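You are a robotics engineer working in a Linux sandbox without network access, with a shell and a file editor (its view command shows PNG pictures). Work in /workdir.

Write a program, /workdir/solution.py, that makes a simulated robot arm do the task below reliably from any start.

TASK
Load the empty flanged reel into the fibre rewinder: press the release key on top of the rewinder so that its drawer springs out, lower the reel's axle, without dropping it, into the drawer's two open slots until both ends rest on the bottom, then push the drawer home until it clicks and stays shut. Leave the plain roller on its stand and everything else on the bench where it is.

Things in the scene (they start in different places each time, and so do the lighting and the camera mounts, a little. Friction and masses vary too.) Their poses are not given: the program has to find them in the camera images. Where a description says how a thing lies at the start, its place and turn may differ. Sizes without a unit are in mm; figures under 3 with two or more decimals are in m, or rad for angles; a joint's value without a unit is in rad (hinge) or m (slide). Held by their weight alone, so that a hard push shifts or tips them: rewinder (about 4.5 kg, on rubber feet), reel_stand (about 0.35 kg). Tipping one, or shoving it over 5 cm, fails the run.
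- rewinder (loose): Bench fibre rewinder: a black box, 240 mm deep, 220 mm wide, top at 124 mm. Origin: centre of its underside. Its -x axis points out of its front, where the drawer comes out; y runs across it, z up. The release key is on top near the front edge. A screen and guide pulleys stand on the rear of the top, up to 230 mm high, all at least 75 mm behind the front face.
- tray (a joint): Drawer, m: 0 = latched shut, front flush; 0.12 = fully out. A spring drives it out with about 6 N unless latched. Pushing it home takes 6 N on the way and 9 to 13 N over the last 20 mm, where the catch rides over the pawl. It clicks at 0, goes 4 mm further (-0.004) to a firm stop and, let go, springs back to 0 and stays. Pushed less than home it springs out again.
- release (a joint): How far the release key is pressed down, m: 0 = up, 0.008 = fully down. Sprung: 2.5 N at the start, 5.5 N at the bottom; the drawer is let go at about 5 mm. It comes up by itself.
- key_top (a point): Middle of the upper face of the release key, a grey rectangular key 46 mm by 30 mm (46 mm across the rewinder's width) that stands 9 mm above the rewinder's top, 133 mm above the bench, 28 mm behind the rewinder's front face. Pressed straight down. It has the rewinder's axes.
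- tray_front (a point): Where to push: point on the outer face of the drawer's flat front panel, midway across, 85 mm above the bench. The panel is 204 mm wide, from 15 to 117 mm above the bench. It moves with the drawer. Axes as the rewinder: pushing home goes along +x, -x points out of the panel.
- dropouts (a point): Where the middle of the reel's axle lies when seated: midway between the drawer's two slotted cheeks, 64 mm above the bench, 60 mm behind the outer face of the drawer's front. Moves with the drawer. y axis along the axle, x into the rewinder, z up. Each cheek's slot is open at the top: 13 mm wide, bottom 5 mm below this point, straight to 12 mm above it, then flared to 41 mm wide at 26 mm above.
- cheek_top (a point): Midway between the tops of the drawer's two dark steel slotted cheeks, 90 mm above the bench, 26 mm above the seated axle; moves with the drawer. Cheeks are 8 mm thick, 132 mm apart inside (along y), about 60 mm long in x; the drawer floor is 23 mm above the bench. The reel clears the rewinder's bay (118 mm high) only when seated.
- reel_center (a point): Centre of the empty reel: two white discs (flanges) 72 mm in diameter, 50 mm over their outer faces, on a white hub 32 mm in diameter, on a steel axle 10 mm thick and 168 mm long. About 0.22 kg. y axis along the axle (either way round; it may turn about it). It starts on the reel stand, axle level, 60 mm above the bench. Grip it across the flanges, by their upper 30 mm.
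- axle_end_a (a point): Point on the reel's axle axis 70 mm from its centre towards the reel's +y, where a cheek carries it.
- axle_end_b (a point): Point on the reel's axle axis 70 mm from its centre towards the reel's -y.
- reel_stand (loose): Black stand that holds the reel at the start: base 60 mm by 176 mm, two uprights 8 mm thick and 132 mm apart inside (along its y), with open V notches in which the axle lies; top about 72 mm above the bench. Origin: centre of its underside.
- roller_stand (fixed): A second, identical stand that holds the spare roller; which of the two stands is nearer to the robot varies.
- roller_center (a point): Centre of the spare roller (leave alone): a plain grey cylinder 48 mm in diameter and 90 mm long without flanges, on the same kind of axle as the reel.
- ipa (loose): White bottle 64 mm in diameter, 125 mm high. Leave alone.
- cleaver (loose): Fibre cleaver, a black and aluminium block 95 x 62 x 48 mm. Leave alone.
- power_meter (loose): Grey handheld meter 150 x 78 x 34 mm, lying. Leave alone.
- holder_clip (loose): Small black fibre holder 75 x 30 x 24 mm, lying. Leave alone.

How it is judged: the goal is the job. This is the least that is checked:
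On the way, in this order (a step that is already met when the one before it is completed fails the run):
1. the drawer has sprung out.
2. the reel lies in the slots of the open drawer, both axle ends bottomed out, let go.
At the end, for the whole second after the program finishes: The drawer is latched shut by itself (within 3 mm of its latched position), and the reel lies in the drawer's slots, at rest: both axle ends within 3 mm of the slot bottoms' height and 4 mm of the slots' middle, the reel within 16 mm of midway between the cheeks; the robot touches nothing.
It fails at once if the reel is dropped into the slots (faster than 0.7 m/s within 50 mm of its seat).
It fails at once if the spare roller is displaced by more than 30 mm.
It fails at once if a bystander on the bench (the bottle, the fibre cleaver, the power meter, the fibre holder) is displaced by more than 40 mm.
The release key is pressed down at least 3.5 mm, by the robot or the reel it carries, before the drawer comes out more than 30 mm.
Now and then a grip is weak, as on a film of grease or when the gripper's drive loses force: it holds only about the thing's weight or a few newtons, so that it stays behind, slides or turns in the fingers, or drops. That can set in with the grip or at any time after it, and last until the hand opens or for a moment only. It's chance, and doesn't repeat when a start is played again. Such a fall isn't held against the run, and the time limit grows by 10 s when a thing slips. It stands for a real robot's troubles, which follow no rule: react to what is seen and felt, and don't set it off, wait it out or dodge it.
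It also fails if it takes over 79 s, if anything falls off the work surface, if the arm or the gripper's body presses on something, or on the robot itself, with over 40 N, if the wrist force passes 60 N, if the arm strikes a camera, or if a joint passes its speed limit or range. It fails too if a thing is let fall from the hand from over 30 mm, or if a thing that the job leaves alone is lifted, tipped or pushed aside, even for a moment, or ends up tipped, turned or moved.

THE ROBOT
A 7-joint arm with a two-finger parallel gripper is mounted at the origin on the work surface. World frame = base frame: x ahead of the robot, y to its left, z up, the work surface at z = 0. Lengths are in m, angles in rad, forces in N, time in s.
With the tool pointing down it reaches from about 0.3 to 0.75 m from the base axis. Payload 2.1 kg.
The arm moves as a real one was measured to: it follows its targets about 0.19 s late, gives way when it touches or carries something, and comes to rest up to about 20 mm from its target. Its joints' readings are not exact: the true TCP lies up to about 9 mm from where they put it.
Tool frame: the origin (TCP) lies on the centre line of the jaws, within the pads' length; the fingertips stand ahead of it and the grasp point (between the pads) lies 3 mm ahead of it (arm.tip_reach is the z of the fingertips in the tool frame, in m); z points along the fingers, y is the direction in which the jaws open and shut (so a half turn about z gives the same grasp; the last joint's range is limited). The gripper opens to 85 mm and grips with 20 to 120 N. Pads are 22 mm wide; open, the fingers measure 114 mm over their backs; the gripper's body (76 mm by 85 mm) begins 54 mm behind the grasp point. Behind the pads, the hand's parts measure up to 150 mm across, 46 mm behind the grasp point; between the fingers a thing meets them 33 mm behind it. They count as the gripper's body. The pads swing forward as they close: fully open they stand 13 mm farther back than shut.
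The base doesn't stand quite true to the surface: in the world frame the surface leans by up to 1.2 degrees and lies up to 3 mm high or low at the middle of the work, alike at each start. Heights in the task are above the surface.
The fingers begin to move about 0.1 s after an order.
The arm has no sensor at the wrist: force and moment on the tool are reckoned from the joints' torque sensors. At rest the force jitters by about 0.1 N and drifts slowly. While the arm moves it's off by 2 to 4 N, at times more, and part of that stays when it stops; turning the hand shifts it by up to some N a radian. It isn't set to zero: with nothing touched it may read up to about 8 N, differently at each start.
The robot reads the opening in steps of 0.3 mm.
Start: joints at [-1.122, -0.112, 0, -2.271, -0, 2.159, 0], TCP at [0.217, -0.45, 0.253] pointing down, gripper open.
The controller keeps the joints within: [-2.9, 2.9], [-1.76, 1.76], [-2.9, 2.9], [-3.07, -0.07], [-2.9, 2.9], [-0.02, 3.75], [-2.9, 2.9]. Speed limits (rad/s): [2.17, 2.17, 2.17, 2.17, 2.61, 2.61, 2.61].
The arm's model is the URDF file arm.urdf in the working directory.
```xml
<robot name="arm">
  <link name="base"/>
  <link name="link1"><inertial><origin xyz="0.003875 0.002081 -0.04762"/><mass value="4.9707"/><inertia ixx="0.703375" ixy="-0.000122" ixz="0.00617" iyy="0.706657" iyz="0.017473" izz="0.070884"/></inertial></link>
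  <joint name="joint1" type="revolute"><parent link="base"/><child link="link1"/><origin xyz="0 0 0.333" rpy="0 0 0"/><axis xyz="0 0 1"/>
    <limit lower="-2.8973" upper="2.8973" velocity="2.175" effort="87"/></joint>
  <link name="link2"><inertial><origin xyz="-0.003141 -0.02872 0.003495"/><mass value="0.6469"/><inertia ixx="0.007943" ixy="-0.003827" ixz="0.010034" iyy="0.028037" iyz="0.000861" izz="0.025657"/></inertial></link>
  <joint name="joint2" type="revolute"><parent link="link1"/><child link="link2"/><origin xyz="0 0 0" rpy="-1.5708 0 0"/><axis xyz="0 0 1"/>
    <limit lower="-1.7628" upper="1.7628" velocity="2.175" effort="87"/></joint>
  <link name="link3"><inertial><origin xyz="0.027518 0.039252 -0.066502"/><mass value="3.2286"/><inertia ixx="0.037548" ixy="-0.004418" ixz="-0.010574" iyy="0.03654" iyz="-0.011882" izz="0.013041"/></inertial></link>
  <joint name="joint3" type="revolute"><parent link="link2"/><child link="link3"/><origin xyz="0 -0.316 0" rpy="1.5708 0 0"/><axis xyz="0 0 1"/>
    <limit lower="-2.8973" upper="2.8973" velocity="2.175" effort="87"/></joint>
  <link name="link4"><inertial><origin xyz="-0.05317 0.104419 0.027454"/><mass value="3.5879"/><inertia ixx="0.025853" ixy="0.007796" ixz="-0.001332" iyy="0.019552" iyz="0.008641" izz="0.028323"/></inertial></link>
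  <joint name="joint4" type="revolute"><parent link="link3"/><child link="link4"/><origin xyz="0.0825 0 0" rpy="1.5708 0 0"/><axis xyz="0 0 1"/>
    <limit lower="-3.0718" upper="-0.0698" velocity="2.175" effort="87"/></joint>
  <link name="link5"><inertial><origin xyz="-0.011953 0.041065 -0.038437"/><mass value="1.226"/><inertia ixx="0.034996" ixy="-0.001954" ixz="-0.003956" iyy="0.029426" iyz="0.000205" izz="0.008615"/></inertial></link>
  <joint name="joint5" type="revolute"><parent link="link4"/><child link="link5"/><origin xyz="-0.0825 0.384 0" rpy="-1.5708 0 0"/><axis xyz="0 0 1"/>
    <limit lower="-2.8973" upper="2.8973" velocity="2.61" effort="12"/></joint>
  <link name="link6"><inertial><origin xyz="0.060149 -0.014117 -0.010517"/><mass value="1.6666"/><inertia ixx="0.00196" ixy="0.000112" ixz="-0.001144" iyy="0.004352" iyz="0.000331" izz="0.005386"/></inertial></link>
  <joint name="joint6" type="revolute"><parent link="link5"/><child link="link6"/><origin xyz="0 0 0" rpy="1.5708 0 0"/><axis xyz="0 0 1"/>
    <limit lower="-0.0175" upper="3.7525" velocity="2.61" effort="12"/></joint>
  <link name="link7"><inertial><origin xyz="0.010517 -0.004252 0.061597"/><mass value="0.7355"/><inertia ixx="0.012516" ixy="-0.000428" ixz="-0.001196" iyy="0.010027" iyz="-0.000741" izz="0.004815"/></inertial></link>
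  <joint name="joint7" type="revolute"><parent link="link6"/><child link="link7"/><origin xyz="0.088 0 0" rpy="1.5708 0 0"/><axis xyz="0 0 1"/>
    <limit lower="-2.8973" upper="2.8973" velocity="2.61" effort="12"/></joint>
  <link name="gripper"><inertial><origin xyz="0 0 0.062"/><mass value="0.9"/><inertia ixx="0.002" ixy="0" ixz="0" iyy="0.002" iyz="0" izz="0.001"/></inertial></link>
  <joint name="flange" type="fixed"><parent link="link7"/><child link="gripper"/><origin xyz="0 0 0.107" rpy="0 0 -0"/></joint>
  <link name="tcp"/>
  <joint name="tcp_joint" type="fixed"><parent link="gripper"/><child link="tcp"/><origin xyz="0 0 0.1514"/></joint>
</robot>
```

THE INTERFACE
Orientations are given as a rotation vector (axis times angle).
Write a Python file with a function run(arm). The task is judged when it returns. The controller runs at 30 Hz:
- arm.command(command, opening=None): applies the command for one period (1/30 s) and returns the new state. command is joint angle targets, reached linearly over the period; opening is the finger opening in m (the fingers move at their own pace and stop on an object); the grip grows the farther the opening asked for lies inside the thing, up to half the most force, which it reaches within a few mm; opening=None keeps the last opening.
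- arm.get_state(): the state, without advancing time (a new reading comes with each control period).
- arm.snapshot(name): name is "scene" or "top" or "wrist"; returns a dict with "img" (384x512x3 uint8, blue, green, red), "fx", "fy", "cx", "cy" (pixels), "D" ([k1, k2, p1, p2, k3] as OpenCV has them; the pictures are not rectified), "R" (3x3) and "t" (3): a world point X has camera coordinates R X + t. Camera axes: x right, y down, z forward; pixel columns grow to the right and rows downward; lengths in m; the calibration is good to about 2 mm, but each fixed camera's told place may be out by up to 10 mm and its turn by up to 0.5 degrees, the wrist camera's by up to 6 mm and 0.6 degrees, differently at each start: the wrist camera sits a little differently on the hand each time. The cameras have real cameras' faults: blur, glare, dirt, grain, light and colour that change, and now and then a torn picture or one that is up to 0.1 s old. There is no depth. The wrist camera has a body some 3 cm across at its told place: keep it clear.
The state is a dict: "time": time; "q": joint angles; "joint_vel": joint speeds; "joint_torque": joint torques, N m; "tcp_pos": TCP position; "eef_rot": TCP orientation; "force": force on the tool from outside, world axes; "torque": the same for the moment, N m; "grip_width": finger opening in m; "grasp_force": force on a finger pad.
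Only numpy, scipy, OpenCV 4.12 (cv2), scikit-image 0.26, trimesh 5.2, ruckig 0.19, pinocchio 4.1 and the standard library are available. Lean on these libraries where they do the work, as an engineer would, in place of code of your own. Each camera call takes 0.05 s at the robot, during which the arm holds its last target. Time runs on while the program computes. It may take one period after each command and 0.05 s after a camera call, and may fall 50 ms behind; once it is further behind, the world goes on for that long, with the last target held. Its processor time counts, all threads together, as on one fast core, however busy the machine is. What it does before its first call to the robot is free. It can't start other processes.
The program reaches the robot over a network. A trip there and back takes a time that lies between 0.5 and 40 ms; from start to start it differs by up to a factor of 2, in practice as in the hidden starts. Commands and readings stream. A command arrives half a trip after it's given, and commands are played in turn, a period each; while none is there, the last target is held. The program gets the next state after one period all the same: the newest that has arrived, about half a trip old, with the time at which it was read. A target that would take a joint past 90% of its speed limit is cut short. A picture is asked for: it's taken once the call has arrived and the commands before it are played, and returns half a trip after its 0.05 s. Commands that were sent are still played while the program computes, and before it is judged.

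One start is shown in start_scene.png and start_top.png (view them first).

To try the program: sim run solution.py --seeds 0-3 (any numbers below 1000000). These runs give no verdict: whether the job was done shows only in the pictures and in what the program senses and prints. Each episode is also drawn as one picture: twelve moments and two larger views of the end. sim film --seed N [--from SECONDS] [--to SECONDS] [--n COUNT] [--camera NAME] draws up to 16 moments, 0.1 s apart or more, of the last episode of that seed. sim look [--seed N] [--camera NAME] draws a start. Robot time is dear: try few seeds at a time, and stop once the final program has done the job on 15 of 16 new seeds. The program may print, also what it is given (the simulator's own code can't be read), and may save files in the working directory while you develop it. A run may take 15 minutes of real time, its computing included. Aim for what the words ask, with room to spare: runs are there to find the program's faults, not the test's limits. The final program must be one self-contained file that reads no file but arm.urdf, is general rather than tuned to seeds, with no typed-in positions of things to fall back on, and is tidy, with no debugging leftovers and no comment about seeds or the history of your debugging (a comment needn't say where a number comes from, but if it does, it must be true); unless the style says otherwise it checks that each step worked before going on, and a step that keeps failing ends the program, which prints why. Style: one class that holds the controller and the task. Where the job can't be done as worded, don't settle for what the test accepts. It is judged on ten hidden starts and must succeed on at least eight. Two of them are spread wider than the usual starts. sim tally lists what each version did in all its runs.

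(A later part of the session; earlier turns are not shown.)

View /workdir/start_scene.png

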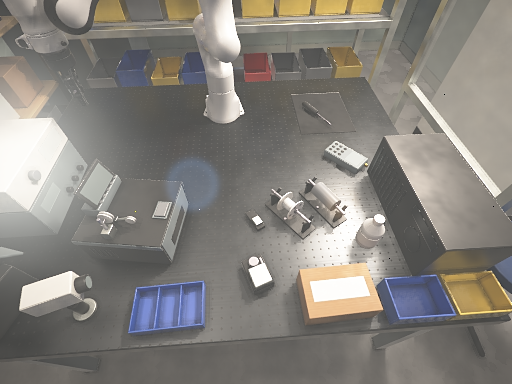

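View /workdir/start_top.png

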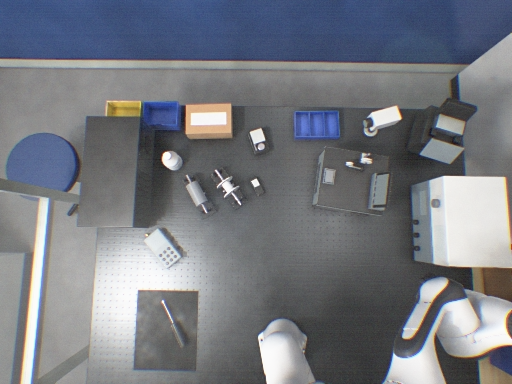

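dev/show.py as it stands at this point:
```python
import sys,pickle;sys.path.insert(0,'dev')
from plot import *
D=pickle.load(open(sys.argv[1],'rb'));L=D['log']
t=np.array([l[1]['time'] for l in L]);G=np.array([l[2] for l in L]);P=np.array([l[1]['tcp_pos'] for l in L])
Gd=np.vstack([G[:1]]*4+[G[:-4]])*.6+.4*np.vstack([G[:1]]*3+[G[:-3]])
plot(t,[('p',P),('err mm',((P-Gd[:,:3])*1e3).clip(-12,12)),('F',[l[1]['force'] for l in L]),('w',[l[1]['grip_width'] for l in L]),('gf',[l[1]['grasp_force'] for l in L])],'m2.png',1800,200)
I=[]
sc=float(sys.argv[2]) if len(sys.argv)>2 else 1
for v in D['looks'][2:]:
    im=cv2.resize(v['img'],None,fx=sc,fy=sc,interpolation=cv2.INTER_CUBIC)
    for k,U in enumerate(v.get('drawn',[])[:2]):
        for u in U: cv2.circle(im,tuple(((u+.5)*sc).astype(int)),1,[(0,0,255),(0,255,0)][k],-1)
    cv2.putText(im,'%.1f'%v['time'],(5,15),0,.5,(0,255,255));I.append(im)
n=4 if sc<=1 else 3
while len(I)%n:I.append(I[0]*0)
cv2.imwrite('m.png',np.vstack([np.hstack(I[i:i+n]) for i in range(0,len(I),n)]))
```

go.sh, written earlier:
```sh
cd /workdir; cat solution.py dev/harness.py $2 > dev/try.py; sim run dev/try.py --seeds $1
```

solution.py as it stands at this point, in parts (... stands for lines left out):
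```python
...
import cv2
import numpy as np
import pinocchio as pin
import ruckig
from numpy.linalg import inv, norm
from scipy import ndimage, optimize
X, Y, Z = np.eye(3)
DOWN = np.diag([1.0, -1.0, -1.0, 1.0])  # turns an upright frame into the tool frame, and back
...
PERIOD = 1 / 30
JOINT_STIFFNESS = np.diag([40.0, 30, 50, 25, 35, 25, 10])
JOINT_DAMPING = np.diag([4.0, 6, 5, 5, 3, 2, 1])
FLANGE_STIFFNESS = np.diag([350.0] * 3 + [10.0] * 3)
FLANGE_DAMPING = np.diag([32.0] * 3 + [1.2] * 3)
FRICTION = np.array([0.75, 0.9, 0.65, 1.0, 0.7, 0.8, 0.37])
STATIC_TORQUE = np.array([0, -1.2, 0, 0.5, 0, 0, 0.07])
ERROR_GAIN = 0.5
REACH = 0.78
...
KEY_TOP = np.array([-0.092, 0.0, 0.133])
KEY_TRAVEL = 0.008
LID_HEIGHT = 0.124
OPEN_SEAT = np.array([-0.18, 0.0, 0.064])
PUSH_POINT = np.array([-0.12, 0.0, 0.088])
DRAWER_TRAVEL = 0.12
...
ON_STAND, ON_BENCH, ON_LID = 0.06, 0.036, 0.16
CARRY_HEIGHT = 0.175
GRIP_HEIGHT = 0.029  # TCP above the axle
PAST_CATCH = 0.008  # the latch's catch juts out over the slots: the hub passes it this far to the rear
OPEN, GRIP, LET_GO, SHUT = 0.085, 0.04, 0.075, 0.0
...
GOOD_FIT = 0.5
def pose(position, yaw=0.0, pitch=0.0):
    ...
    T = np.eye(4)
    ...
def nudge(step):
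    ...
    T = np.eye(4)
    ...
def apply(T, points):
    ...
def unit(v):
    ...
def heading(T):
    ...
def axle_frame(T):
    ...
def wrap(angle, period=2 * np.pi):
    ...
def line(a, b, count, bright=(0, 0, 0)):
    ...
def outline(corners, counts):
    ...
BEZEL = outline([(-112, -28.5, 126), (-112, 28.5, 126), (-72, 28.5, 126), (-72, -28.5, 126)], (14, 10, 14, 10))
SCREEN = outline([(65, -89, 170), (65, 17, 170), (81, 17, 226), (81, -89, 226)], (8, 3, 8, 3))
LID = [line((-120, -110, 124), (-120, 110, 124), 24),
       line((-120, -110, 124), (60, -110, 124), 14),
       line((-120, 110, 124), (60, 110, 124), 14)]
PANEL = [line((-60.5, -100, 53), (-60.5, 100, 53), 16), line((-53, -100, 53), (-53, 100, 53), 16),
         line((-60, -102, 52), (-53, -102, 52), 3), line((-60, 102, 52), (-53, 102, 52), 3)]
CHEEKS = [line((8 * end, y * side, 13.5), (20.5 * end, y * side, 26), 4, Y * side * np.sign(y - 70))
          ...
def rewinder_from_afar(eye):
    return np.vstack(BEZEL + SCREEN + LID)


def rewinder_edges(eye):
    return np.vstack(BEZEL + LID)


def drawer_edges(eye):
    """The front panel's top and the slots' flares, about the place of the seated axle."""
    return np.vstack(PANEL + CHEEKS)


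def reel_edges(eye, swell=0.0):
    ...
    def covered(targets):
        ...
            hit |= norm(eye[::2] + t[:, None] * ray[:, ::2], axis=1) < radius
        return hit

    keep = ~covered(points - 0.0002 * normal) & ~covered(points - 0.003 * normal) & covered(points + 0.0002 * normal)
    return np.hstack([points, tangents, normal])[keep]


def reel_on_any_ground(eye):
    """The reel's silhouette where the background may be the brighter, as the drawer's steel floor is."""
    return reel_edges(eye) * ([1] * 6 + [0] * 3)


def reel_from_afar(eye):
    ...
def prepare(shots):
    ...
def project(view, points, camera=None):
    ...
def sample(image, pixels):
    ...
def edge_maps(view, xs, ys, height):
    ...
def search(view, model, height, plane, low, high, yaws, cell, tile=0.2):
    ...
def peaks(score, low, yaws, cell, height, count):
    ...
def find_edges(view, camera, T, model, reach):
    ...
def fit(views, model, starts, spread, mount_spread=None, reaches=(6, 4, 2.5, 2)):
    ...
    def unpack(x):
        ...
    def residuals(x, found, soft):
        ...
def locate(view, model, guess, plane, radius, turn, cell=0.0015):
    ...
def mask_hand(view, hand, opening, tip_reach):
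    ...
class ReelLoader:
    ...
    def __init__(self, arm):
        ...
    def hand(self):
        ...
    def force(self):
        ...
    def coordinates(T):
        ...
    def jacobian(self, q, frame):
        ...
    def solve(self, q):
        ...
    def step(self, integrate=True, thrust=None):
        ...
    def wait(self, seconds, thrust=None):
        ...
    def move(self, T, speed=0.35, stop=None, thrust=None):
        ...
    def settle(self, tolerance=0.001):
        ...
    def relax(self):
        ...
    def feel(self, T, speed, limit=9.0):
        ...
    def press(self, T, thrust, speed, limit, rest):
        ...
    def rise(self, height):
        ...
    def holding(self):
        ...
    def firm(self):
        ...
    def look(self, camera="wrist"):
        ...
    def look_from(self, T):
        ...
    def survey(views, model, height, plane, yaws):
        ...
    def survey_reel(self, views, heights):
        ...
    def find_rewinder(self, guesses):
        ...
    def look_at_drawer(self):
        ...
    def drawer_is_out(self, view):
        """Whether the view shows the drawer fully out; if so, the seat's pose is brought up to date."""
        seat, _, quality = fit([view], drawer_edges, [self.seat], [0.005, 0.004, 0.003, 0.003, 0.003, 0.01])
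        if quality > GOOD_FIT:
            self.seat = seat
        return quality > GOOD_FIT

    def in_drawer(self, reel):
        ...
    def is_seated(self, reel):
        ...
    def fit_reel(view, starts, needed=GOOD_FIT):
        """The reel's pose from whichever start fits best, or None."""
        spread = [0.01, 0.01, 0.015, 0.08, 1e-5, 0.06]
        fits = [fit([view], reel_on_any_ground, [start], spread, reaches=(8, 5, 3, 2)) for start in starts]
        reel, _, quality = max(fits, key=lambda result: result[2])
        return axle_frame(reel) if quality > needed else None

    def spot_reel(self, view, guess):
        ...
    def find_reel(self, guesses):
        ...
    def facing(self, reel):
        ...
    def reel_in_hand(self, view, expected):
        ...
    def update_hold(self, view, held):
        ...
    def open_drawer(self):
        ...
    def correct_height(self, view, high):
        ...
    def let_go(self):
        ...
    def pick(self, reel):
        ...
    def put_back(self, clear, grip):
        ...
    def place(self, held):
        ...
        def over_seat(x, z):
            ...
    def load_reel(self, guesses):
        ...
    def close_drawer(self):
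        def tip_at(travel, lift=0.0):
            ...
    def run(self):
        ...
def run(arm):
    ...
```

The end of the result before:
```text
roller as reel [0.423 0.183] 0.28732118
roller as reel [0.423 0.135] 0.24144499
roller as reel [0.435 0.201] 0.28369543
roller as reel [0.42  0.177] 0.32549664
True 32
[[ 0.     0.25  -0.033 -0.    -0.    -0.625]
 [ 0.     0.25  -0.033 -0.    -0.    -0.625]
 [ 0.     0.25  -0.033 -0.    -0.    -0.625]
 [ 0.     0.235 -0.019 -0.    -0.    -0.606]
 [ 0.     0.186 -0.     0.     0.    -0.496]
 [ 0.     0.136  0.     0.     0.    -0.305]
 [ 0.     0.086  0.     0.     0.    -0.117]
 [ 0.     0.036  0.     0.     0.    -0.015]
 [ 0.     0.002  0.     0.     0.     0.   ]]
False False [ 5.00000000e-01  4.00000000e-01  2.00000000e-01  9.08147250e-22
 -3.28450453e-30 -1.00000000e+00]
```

```bash
cd /workdir; bash dev/go.sh 19,28,31,22; bash dev/go.sh 18 dev/inj_lift.py; bash dev/go.sh 24 dev/inj_mid.py; sim tally | tail -4
```

```text
seed 19: ran (49.24 s, 2.34 s of it while the program computed)
  peaks (forces smoothed over 0.04 s; joint_speed as a share of its limit): {'wrist_N': 16.17, 'joint_speed': 0.48}
  printed:
      8.3 find_rewinder ([0.83, 0.53, 0.51], [581.6, -144.8, 3.6, 10.4, -5.8, -1839.5], [3.7, -2.0, -0.5, 0.1, 0.3, -0.2]) q [0.91, 0.89, 0.9]
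     14.2 correct_height (0.4, [-1.0, 0.9, 1.5, -0.0, 0.2, 1.3]) q []
     16.4 find_reel ([432.2, 239.0, 58.6, 15.1, 0.0, -754.7], [-149.4, -246.1, -6.5, 15.2, 11.8, 1083.5]) q [0.76, 0.75]
     21.1 reel_in_hand [-0.0, 0.4, -28.2, 0.8, 0.0, -0.3] q [0.75, 0.75, 0.27]
     22.8 reel_in_hand [-0.2, 0.5, -27.8, 2.9, -0.0, 0.4] q [0.73, 0.72, 0.31]
     26.0 reel_in_hand [0.1, 0.3, -28.2, -4.7, 0.0, -3.3] q [0.7, 0.71, 0.37]
     28.8 reel_in_hand [0.3, 0.3, -28.6, -4.7, 0.0, -2.1] q [0.74, 0.75, 0.37]
     32.8 place [-1.2, -0.9, -0.9, 13.5, 2.9, 3.4] q [0.7, 0.71, 0.37, 0.89, 0.74, 0.75, 0.37]
     35.8 find_reel ([630.2, 31.7, 66.1, 31.5, 0.0, -1831.9], [-1.4, -0.3, -2.4, 21.1, 4.4, 6.4]) q [0.83, 0.59, 0.59]
     47.6 close_drawer  q [0.11]
    The reel is loaded and the drawer is latched.
    LOG data/run_214533665.pkl
seed 28: ran (46.69 s, 2.34 s of it while the program computed)
  peaks (forces smoothed over 0.04 s; joint_speed as a share of its limit): {'wrist_N': 21.82, 'joint_speed': 0.52}
  printed:
      8.4 find_rewinder ([0.86, 0.54, 0.5], [652.3, -282.9, 5.4, -6.3, -4.7, -1851.6], [2.6, 1.6, 0.8, -2.5, 0.4, -0.2]) q [0.76, 0.83, 0.77]
     14.3 correct_height (0.2, [-0.4, 2.3, -1.7, 0.2, -0.0, 3.0]) q []
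     17.2 find_reel ([589.4, 251.0, 59.2, -1.4, 0.0, -59.6], [-315.5, -210.2, -7.6, 1.9, -7.0, 1789.1]) q [0.74, 0.73]
     22.2 reel_in_hand [-0.7, -0.3, -29.6, 0.8, -0.0, 2.5] q [0.67, 0.68, 0.29]
     24.1 reel_in_hand [-0.8, -0.2, -29.6, 0.1, -0.0, 2.0] q [0.55, 0.56, 0.27]
     26.8 reel_in_hand [-0.7, -0.4, -29.7, -3.8, -0.0, 0.4] q [0.71, 0.71, 0.27]
     28.6 reel_in_hand [-0.8, -0.4, -29.4, -2.7, -0.0, 1.3] q [0.68, 0.68, 0.31]
     31.3 place [-0.9, 0.9, 0.8, 6.1, -0.3, 1.5] q [0.71, 0.71, 0.27, 0.72, 0.68, 0.68, 0.31]
     34.3 find_reel ([707.7, -110.0, 66.4, 32.0, 0.0, -1852.7], [-0.8, 2.6, -0.5, 37.7, 4.0, -3.0]) q [0.84, 0.67, 0.67]
     45.1 close_drawer  q [0.08]
    The reel is loaded and the drawer is latched.
    LOG data/run_214531160.pkl
seed 31: ran (44.3 s, 2.25 s of it while the program computed)
  peaks (forces smoothed over 0.04 s; joint_speed as a share of its limit): {'wrist_N': 19.4, 'joint_speed': 0.52}
  printed:
      8.0 find_rewinder ([0.71, 0.58, 0.52], [490.9, -360.7, 3.7, 12.8, -6.1, -1589.4], [-3.2, 1.3, 0.4, -1.8, -6.3, -1.7]) q [0.83, 0.85, 0.81]
     13.8 correct_height (-2.2, [-0.9, 1.6, -2.0, 0.3, -0.4, 2.3]) q []
     15.9 find_reel ([691.9, 88.9, 62.2, 25.2, 0.0, -1444.6], [-271.5, 192.4, -0.9, 13.2, 8.3, 142.5]) q [0.88, 0.88]
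     20.5 reel_in_hand [-0.6, -0.2, -29.0, -2.0, 0.0, -0.2] q [0.91, 0.91, 0.36]
     22.2 reel_in_hand [-0.6, -0.2, -28.8, -1.7, 0.0, -0.7] q [0.79, 0.79, 0.35]
     24.7 reel_in_hand [-0.5, -0.1, -28.9, -1.1, -0.0, 0.2] q [0.75, 0.74, 0.34]
     26.6 reel_in_hand [-0.3, -0.0, -33.0, 3.7, 0.0, -4.6] q [0.81, 0.81, 0.4]
     29.3 place [-0.5, 1.2, 3.4, 0.3, -0.6, 5.6] q [0.75, 0.74, 0.34, 0.81, 0.81, 0.81, 0.4]
     32.3 find_reel ([497.2, -180.4, 60.8, 28.1, 0.0, -1588.0], [0.8, 2.1, -1.4, 14.7, 7.1, -4.3]) q [0.75, 0.64, 0.64]
     42.7 close_drawer  q [0.17]
    The reel is loaded and the drawer is latched.
    LOG data/run_214530005.pkl
seed 22: ran (45.87 s, 2.23 s of it while the program computed)
  peaks (forces smoothed over 0.04 s; joint_speed as a share of its limit): {'wrist_N': 20.28, 'joint_speed': 0.48}
  printed:
      8.0 find_rewinder ([1.04, 0.57, 0.52], [544.8, -303.2, 2.0, -11.3, -9.3, -1474.1], [0.1, -3.0, -0.5, -0.6, -0.2, -0.1]) q [0.83, 0.91, 0.86]
     13.8 correct_height (0.8, [-0.9, 3.5, -1.3, 0.2, -0.3, 2.5]) q []
     16.6 find_reel ([448.1, 340.9, 57.7, 3.1, 0.0, -55.7], [-469.0, -37.1, -2.1, 14.3, -9.5, 1415.9]) q [0.74, 0.74]
     21.2 reel_in_hand [0.0, 0.6, -28.2, -2.5, -0.0, 0.1] q [0.76, 0.76, 0.31]
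     22.9 reel_in_hand [0.0, 0.8, -27.7, 0.0, -0.0, 0.1] q [0.65, 0.65, 0.32]
     26.1 reel_in_hand [0.2, 0.5, -28.5, -2.1, 0.0, -3.0] q [0.81, 0.83, 0.33]
     27.9 reel_in_hand [0.0, 0.5, -28.1, 1.7, 0.0, -0.7] q [0.75, 0.75, 0.34]
     30.6 place [-0.1, 1.8, 1.1, 3.8, -1.2, 1.8] q [0.81, 0.83, 0.33, 0.81, 0.75, 0.75, 0.34]
     33.6 find_reel ([533.9, -122.3, 62.9, 22.1, 0.0, -1479.4], [0.2, 2.4, -0.6, 32.5, 10.2, -9.8]) q [0.95, 0.68, 0.69]
     44.3 close_drawer  q [0.04]
    The reel is loaded and the drawer is latched.
    LOG data/run_214530453.pkl
seed 19 drawn, picture: /workdir/pics/film_12_19.png
seed 22 drawn, picture: /workdir/pics/film_12_22.png
seed 28 drawn, picture: /workdir/pics/film_12_28.png
seed 31 drawn, picture: /workdir/pics/film_12_31.png
4 run
seed 18: ran (55.82 s, 2.49 s of it while the program computed)
  peaks (forces smoothed over 0.04 s; joint_speed as a share of its limit): {'wrist_N': 16.92, 'joint_speed': 0.47}
  printed:
      8.5 find_rewinder ([0.83, 0.52, 0.44], [606.7, -227.8, 10.8, 6.7, -3.3, -1824.6], [0.8, -3.9, -1.4, 0.4, -4.8, -1.4]) q [0.78, 0.81, 0.81]
     14.8 correct_height (-6.7, [-0.4, 1.3, -1.5, 0.2, -0.0, 4.3]) q []
     17.4 find_reel ([573.3, 332.9, 59.7, 2.3, 0.0, -325.6], [-354.5, -172.5, -4.0, 5.2, 7.1, 1494.7]) q [0.74, 0.74]
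     22.1 reel_in_hand [-1.1, 0.7, -28.5, 0.2, -0.0, 0.4] q [0.73, 0.73, 0.26]
    INJECT at 23.0 [-0.354 -0.173  0.072]
    The reel slips in the fingers or is caught.
     25.7 find_reel ([572.7, 330.4, 59.0, 4.0, 0.0, -323.7], [-352.0, -172.4, -4.7, 6.8, 7.1, 1496.6]) q [0.69, 0.69]
     30.4 reel_in_hand [-0.9, 0.7, -28.9, -0.7, 0.0, -1.5] q [0.71, 0.71, 0.28]
     32.1 reel_in_hand [-0.8, 0.9, -28.6, 0.9, 0.0, -0.4] q [0.74, 0.74, 0.28]
     34.9 reel_in_hand [-0.9, 0.6, -28.6, -5.4, 0.0, -2.6] q [0.74, 0.72, 0.26]
     36.7 reel_in_hand [-0.9, 0.8, -28.3, -3.5, 0.0, -1.2] q [0.7, 0.7, 0.32]
     40.6 place [-0.6, -0.4, -0.2, 3.1, -0.1, 1.0] q [0.74, 0.72, 0.26, 0.73, 0.7, 0.7, 0.32]
     43.6 find_reel ([651.9, -53.1, 64.0, 25.5, 0.0, -1824.2], [0.4, -0.9, -2.1, 18.4, 3.2, -1.0]) q [0.84, 0.66, 0.67]
     54.2 close_drawer  q [0.07]
    The reel is loaded and the drawer is latched.
    LOG data/run_214607224.pkl
seed 18 drawn, picture: /workdir/pics/film_13_18.png
1 run
seed 24: ran (68.19 s, 6.47 s of it while the program computed)
  peaks (forces smoothed over 0.04 s; joint_speed as a share of its limit): {'wrist_N': 20.46, 'joint_speed': 0.73}
  printed:
      8.3 find_rewinder ([1.01, 0.59, 0.57], [619.2, -324.2, 3.5, 14.2, -2.6, -1559.0], [6.9, 2.5, 0.7, -2.5, -2.3, -1.4]) q [0.98, 0.9, 0.94]
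     14.1 correct_height (0.6, [-0.5, 2.3, -1.5, 0.1, -0.3, -1.0]) q []
     16.9 find_reel ([612.1, 329.6, 64.0, 19.7, 0.0, -1143.3], [-473.3, -1.3, -0.8, 7.7, 8.4, 416.7]) q [0.93, 0.94]
     21.6 reel_in_hand [-0.2, 1.8, -29.1, -2.5, -0.0, 1.5] q [0.98, 0.98, 0.27]
     23.2 reel_in_hand [-0.2, 1.9, -29.0, -2.6, -0.0, 1.5] q [0.97, 0.97, 0.27]
    INJECT at 25.2 [-0.167 -0.001  0.11 ]
    The reel slipped out of the fingers.
     26.3 place [-66.2, 0.6, 110.7, 0.3, 3.6, 80.2] q []
     37.9 find_reel ([612.7, 116.3, 39.8, 20.3, 0.0, -1475.8], [-260.0, -3.4, -25.6, 6.3, 4.0, 84.2]) q [0.43, 0.43, 0.38, 0.36, 0.96, 0.96]
     43.7 reel_in_hand [0.3, 1.7, -30.1, -4.3, -0.0, 6.9] q [0.97, 0.97, 0.3]
     45.8 reel_in_hand [0.3, 1.7, -30.0, -4.3, -0.0, 6.3] q [0.97, 0.97, 0.29]
     48.1 reel_in_hand [0.5, 1.6, -30.2, -5.3, -0.0, 7.1] q [0.91, 0.91, 0.32]
     50.0 reel_in_hand [0.3, 1.6, -30.2, -4.8, -0.0, 7.2] q [0.84, 0.84, 0.3]
     52.8 place [-0.5, 0.7, -0.7, 1.9, 0.9, -1.7] q [0.91, 0.91, 0.32, 0.97, 0.84, 0.84, 0.3]
     55.8 find_reel ([619.1, -143.7, 66.2, 18.1, 0.0, -1559.9], [0.0, 0.7, 0.1, 3.7, 3.7, 0.4]) q [0.97, 0.72, 0.72]
     66.6 close_drawer  q [0.08]
    The reel is loaded and the drawer is latched.
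    LOG data/run_214690647.pkl
seed 24 drawn, picture: /workdir/pics/film_14_24.png
1 run
version 8, dev/try.py: 4 runs, on seeds 19,22,28,31; peak wrist force 22 N, highest fall 0 mm, largest shift of a thing to be left alone 0 mm
version 9, dev/try.py: 1 runs, on seeds 18; peak wrist force 17 N, highest fall 78 mm, largest shift of a thing to be left alone 0 mm
version 10, dev/try.py: 1 runs, on seeds 24; peak wrist force 20 N, highest fall 98 mm, largest shift of a thing to be left alone 0 mm
The program as it stands hasn't run.
```

```bash
cd /workdir; cat > dev/t3.py <<'E'
import sys,pickle,glob
exec(open('solution.py').read())
np.set_printoptions(precision=2,suppress=True,linewidth=170)
for f in sorted(glob.glob('data/run_*.pkl'))[1:]:
    D=pickle.load(open(f,'rb'));L=D['log']
    dr=[x for x in D['fits'] if x[1]=='drawer_edges'];seat=dr[0][2][0]
    i=max(k for k in range(1,len(L)) if L[k-1][3]==.04 and L[k][3]==.075)
    W=np.array([np.r_[l[1]['force']@seat[:3,:3],l[1]['torque']@seat[:3,:3]] for l in L])
    v=[v for v in D['looks'] if v['time']==dr[0][0]][0]
    q=[fit([v],reel_on_any_ground,[seat@pose((x,y,0))],[0.01, 0.01, 0.015, 0.08, 1e-5, 0.06],reaches=(8,5,3,2))[2] for x in(-.002,.002) for y in (-.006,0,.006)]
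    reel=[x for x in D['fits'] if x[1]=='reel_on_any_ground'][-2][2][0];H=nudge(np.r_[0,0,0,L[i-12][1]['eef_rot']])@DOWN
    print(f[-10:],W[i-17:i-11].mean(0)-W[i-65:i-55].mean(0),'sd',W[i-17:i-11,3].std().round(2),'droll',round((reel[2,1]-H[2,1])*1e3),'empty q',round(max(q),2))
E
python3 dev/t3.py; python3 dev/show.py data/run_214531160.pkl
```

View /workdir/m.png

```text
985868.pkl [ 0.31 -1.23 11.41  0.37 -0.06 -0.06] sd 0.16 droll 3 empty q 0.27
986758.pkl [-1.6   0.19  8.06  0.27  0.28 -0.23] sd 0.13 droll -1 empty q 0.28
107311.pkl [-0.8  -0.97  9.53 -0.17  0.07 -0.03] sd 0.14 droll -1 empty q 0.3
195218.pkl [-1.07 -2.21  9.29  0.12 -0.08  0.12] sd 0.13 droll 6 empty q 0.3
267912.pkl [-0.41 -1.26  8.96  0.3   0.16  0.04] sd 0.17 droll -7 empty q 0.34
321741.pkl [ 0.24 -0.97  1.67 -0.06  0.06 -0.04] sd 0.11 droll -6 empty q 0.33
530005.pkl [-0.85  0.71 10.02  0.37  0.19 -0.16] sd 0.13 droll 13 empty q 0.29
530453.pkl [-1.24 -0.31  8.31  0.21  0.42  0.26] sd 0.11 droll 29 empty q 0.24
531160.pkl [-1.15 -1.35  9.38  0.04 -0.21 -0.07] sd 0.06 droll 33 empty q 0.25
533665.pkl [ 0.46 -3.54  9.51  0.32  0.06  0.14] sd 0.09 droll 11 empty q 0.3
607224.pkl [-1.33 -0.92 10.99  0.26  0.04  0.09] sd 0.1 droll 15 empty q 0.28
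690647.pkl [ 0.29  0.48 10.9  -0.01  0.27 -0.14] sd 0.06 droll -2 empty q 0.2
```

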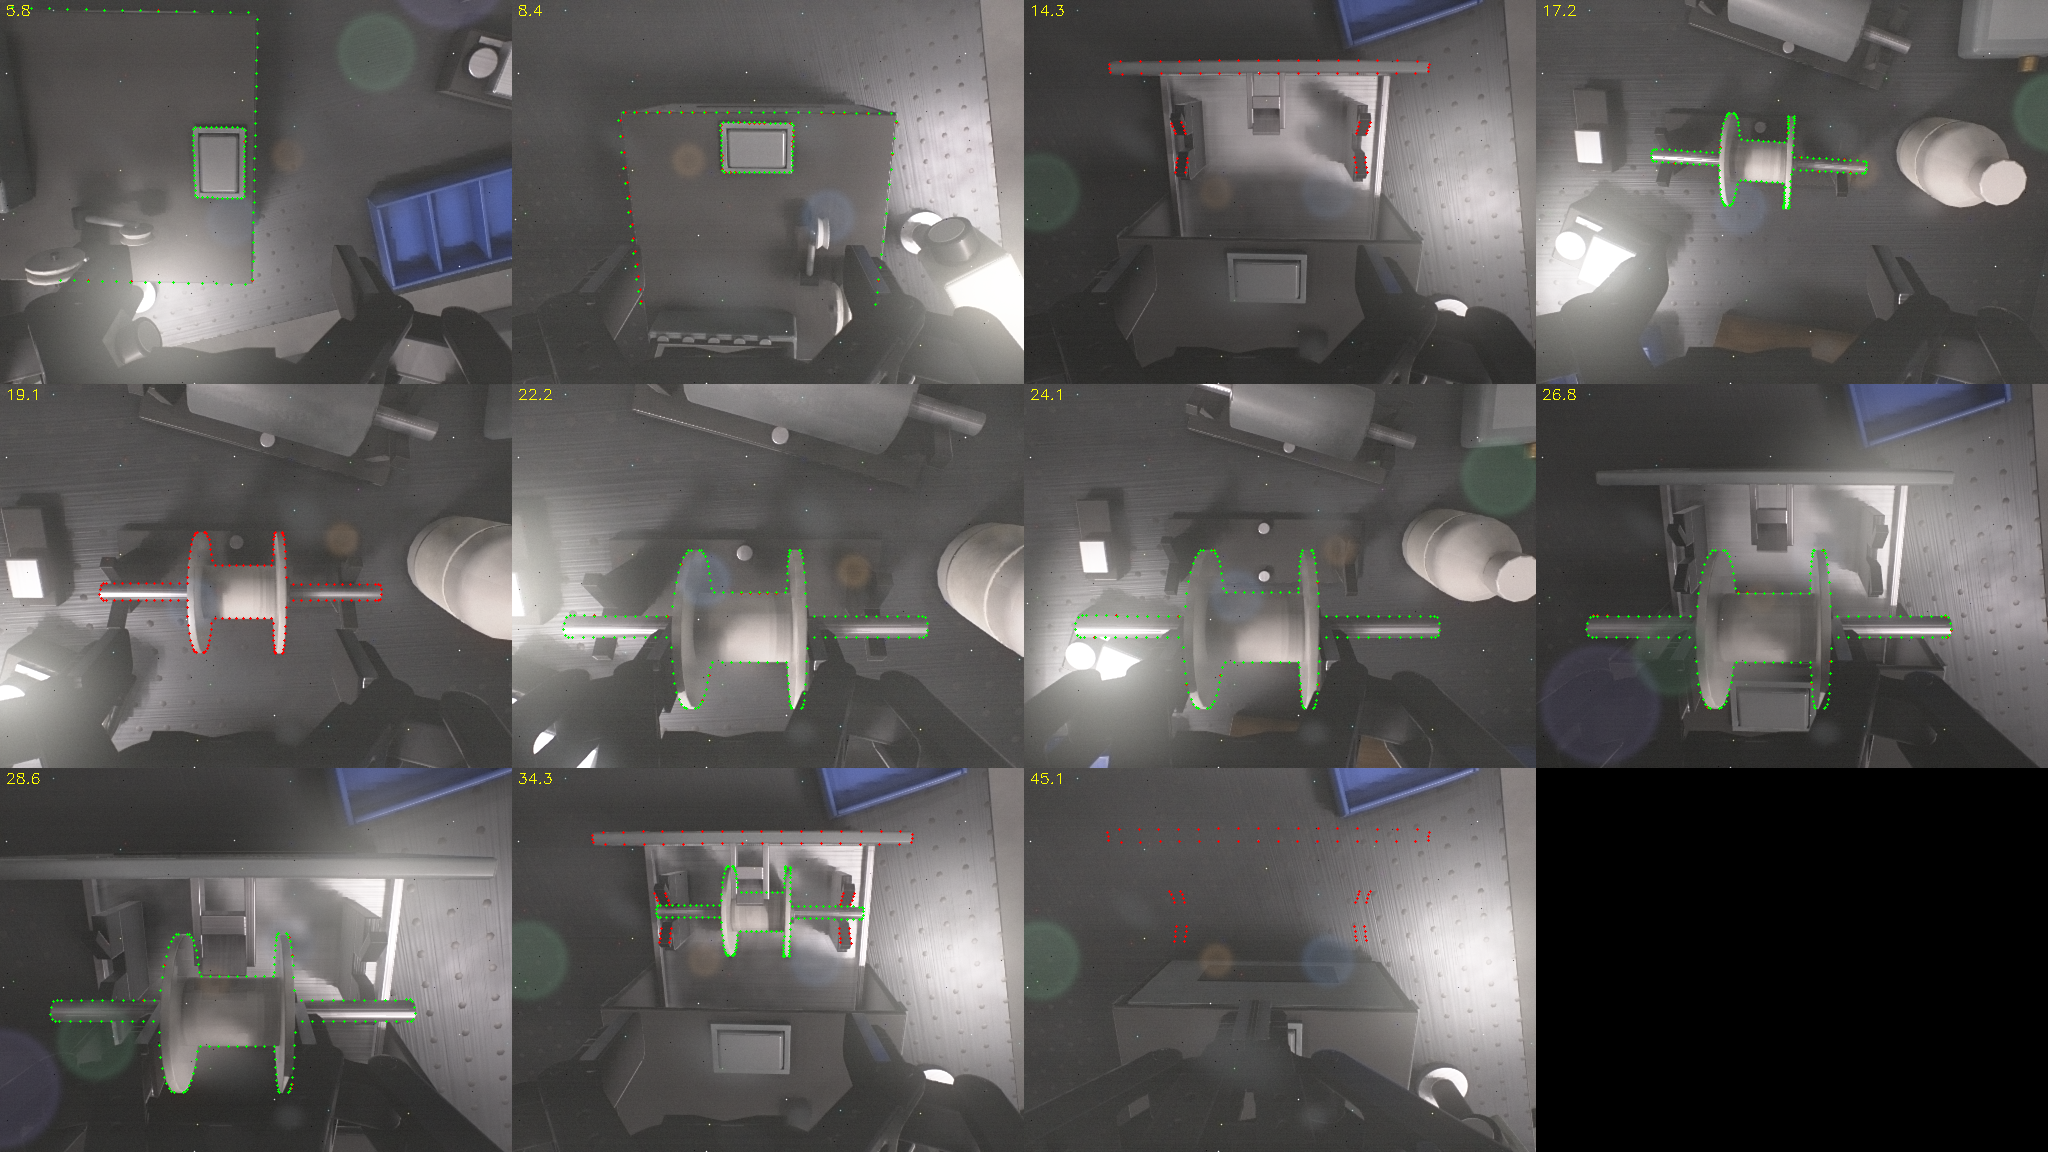

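```bash
cd /workdir; cat > dev/t4.py <<'E'
import sys,pickle,glob
src=open('solution.py').read().replace('5.0 ** 2','view["faint"] ** 2');exec(src)
np.set_printoptions(precision=2,suppress=True,linewidth=170)
Ds=[pickle.load(open(f,'rb')) for f in sorted(glob.glob('data/run_*.pkl'))[1:]]
S=[0.01, 0.01, 0.015, 0.08, 1e-5, 0.06]
for a,b in((5,0),(2,1.5),(1.5,1.5),(1,2),(2,1)):
  R={}
  for D in Ds:
    for v in D['looks']:
        g=np.hypot(cv2.Sobel(v['grey'],5,1,0),cv2.Sobel(v['grey'],5,0,1))/8;v['faint']=a+b*np.median(g);R.setdefault('faint',[]).append(v['faint'])
    V={v['time']:v for v in D['looks']};best={}
    for t,n,r in D['fits']:
        if n=='reel_on_any_ground' and r[2]>best.get(t,(0,0,.51))[2]:best[t]=r
        if n=='drawer_edges': R.setdefault('drawer '+str(r[2]>.5),[]).append(fit([V[t]],drawer_edges,[r[0]],[0.005, 0.004, 0.003, 0.003, 0.003, 0.01])[2])
    for t,r in best.items(): R.setdefault('reel',[]).append(fit([V[t]],reel_on_any_ground,[r[0]],S,reaches=(3,2))[2])
    t,_,r=[x for x in D['fits'] if x[1]=='drawer_edges'][0]
    R.setdefault('empty',[]).append(max(fit([V[t]],reel_on_any_ground,[r[0]@pose((x,y,0))],S,reaches=(8,5,3,2))[2] for x,y in((0,0),(.002,.006),(-.002,-.006))))
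  print(a,b,{k:np.percentile(x,[0,10,50,100]) for k,x in R.items()})
E
python3 dev/t4.py
```

```text
5 0 {'faint': array([5., 5., 5., 5.]), 'drawer True': array([0.73, 0.81, 0.88, 0.97]), 'drawer False': array([0.04, 0.06, 0.1 , 0.21]), 'reel': array([0.56, 0.69, 0.79, 0.98]), 'empty': array([0.2 , 0.24, 0.28, 0.34])}
2 1.5 {'faint': array([2.73, 3.08, 3.77, 7.78]), 'drawer True': array([0.8 , 0.83, 0.9 , 0.98]), 'drawer False': array([0.09, 0.11, 0.16, 0.24]), 'reel': array([0.64, 0.74, 0.82, 0.99]), 'empty': array([0.22, 0.28, 0.34, 0.41])}
1.5 1.5 {'faint': array([2.23, 2.58, 3.27, 7.28]), 'drawer True': array([0.81, 0.83, 0.9 , 0.99]), 'drawer False': array([0.11, 0.13, 0.18, 0.26]), 'reel': array([0.66, 0.75, 0.84, 0.99]), 'empty': array([0.23, 0.3 , 0.37, 0.44])}
1 2 {'faint': array([1.97, 2.44, 3.36, 8.71]), 'drawer True': array([0.81, 0.85, 0.9 , 0.99]), 'drawer False': array([0.11, 0.12, 0.18, 0.27]), 'reel': array([0.65, 0.75, 0.84, 0.99]), 'empty': array([0.24, 0.28, 0.37, 0.42])}
2 1 {'faint': array([2.49, 2.72, 3.18, 5.86]), 'drawer True': array([0.81, 0.84, 0.9 , 0.99]), 'drawer False': array([0.09, 0.14, 0.18, 0.26]), 'reel': array([0.66, 0.75, 0.84, 0.99]), 'empty': array([0.25, 0.3 , 0.38, 0.44])}
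```

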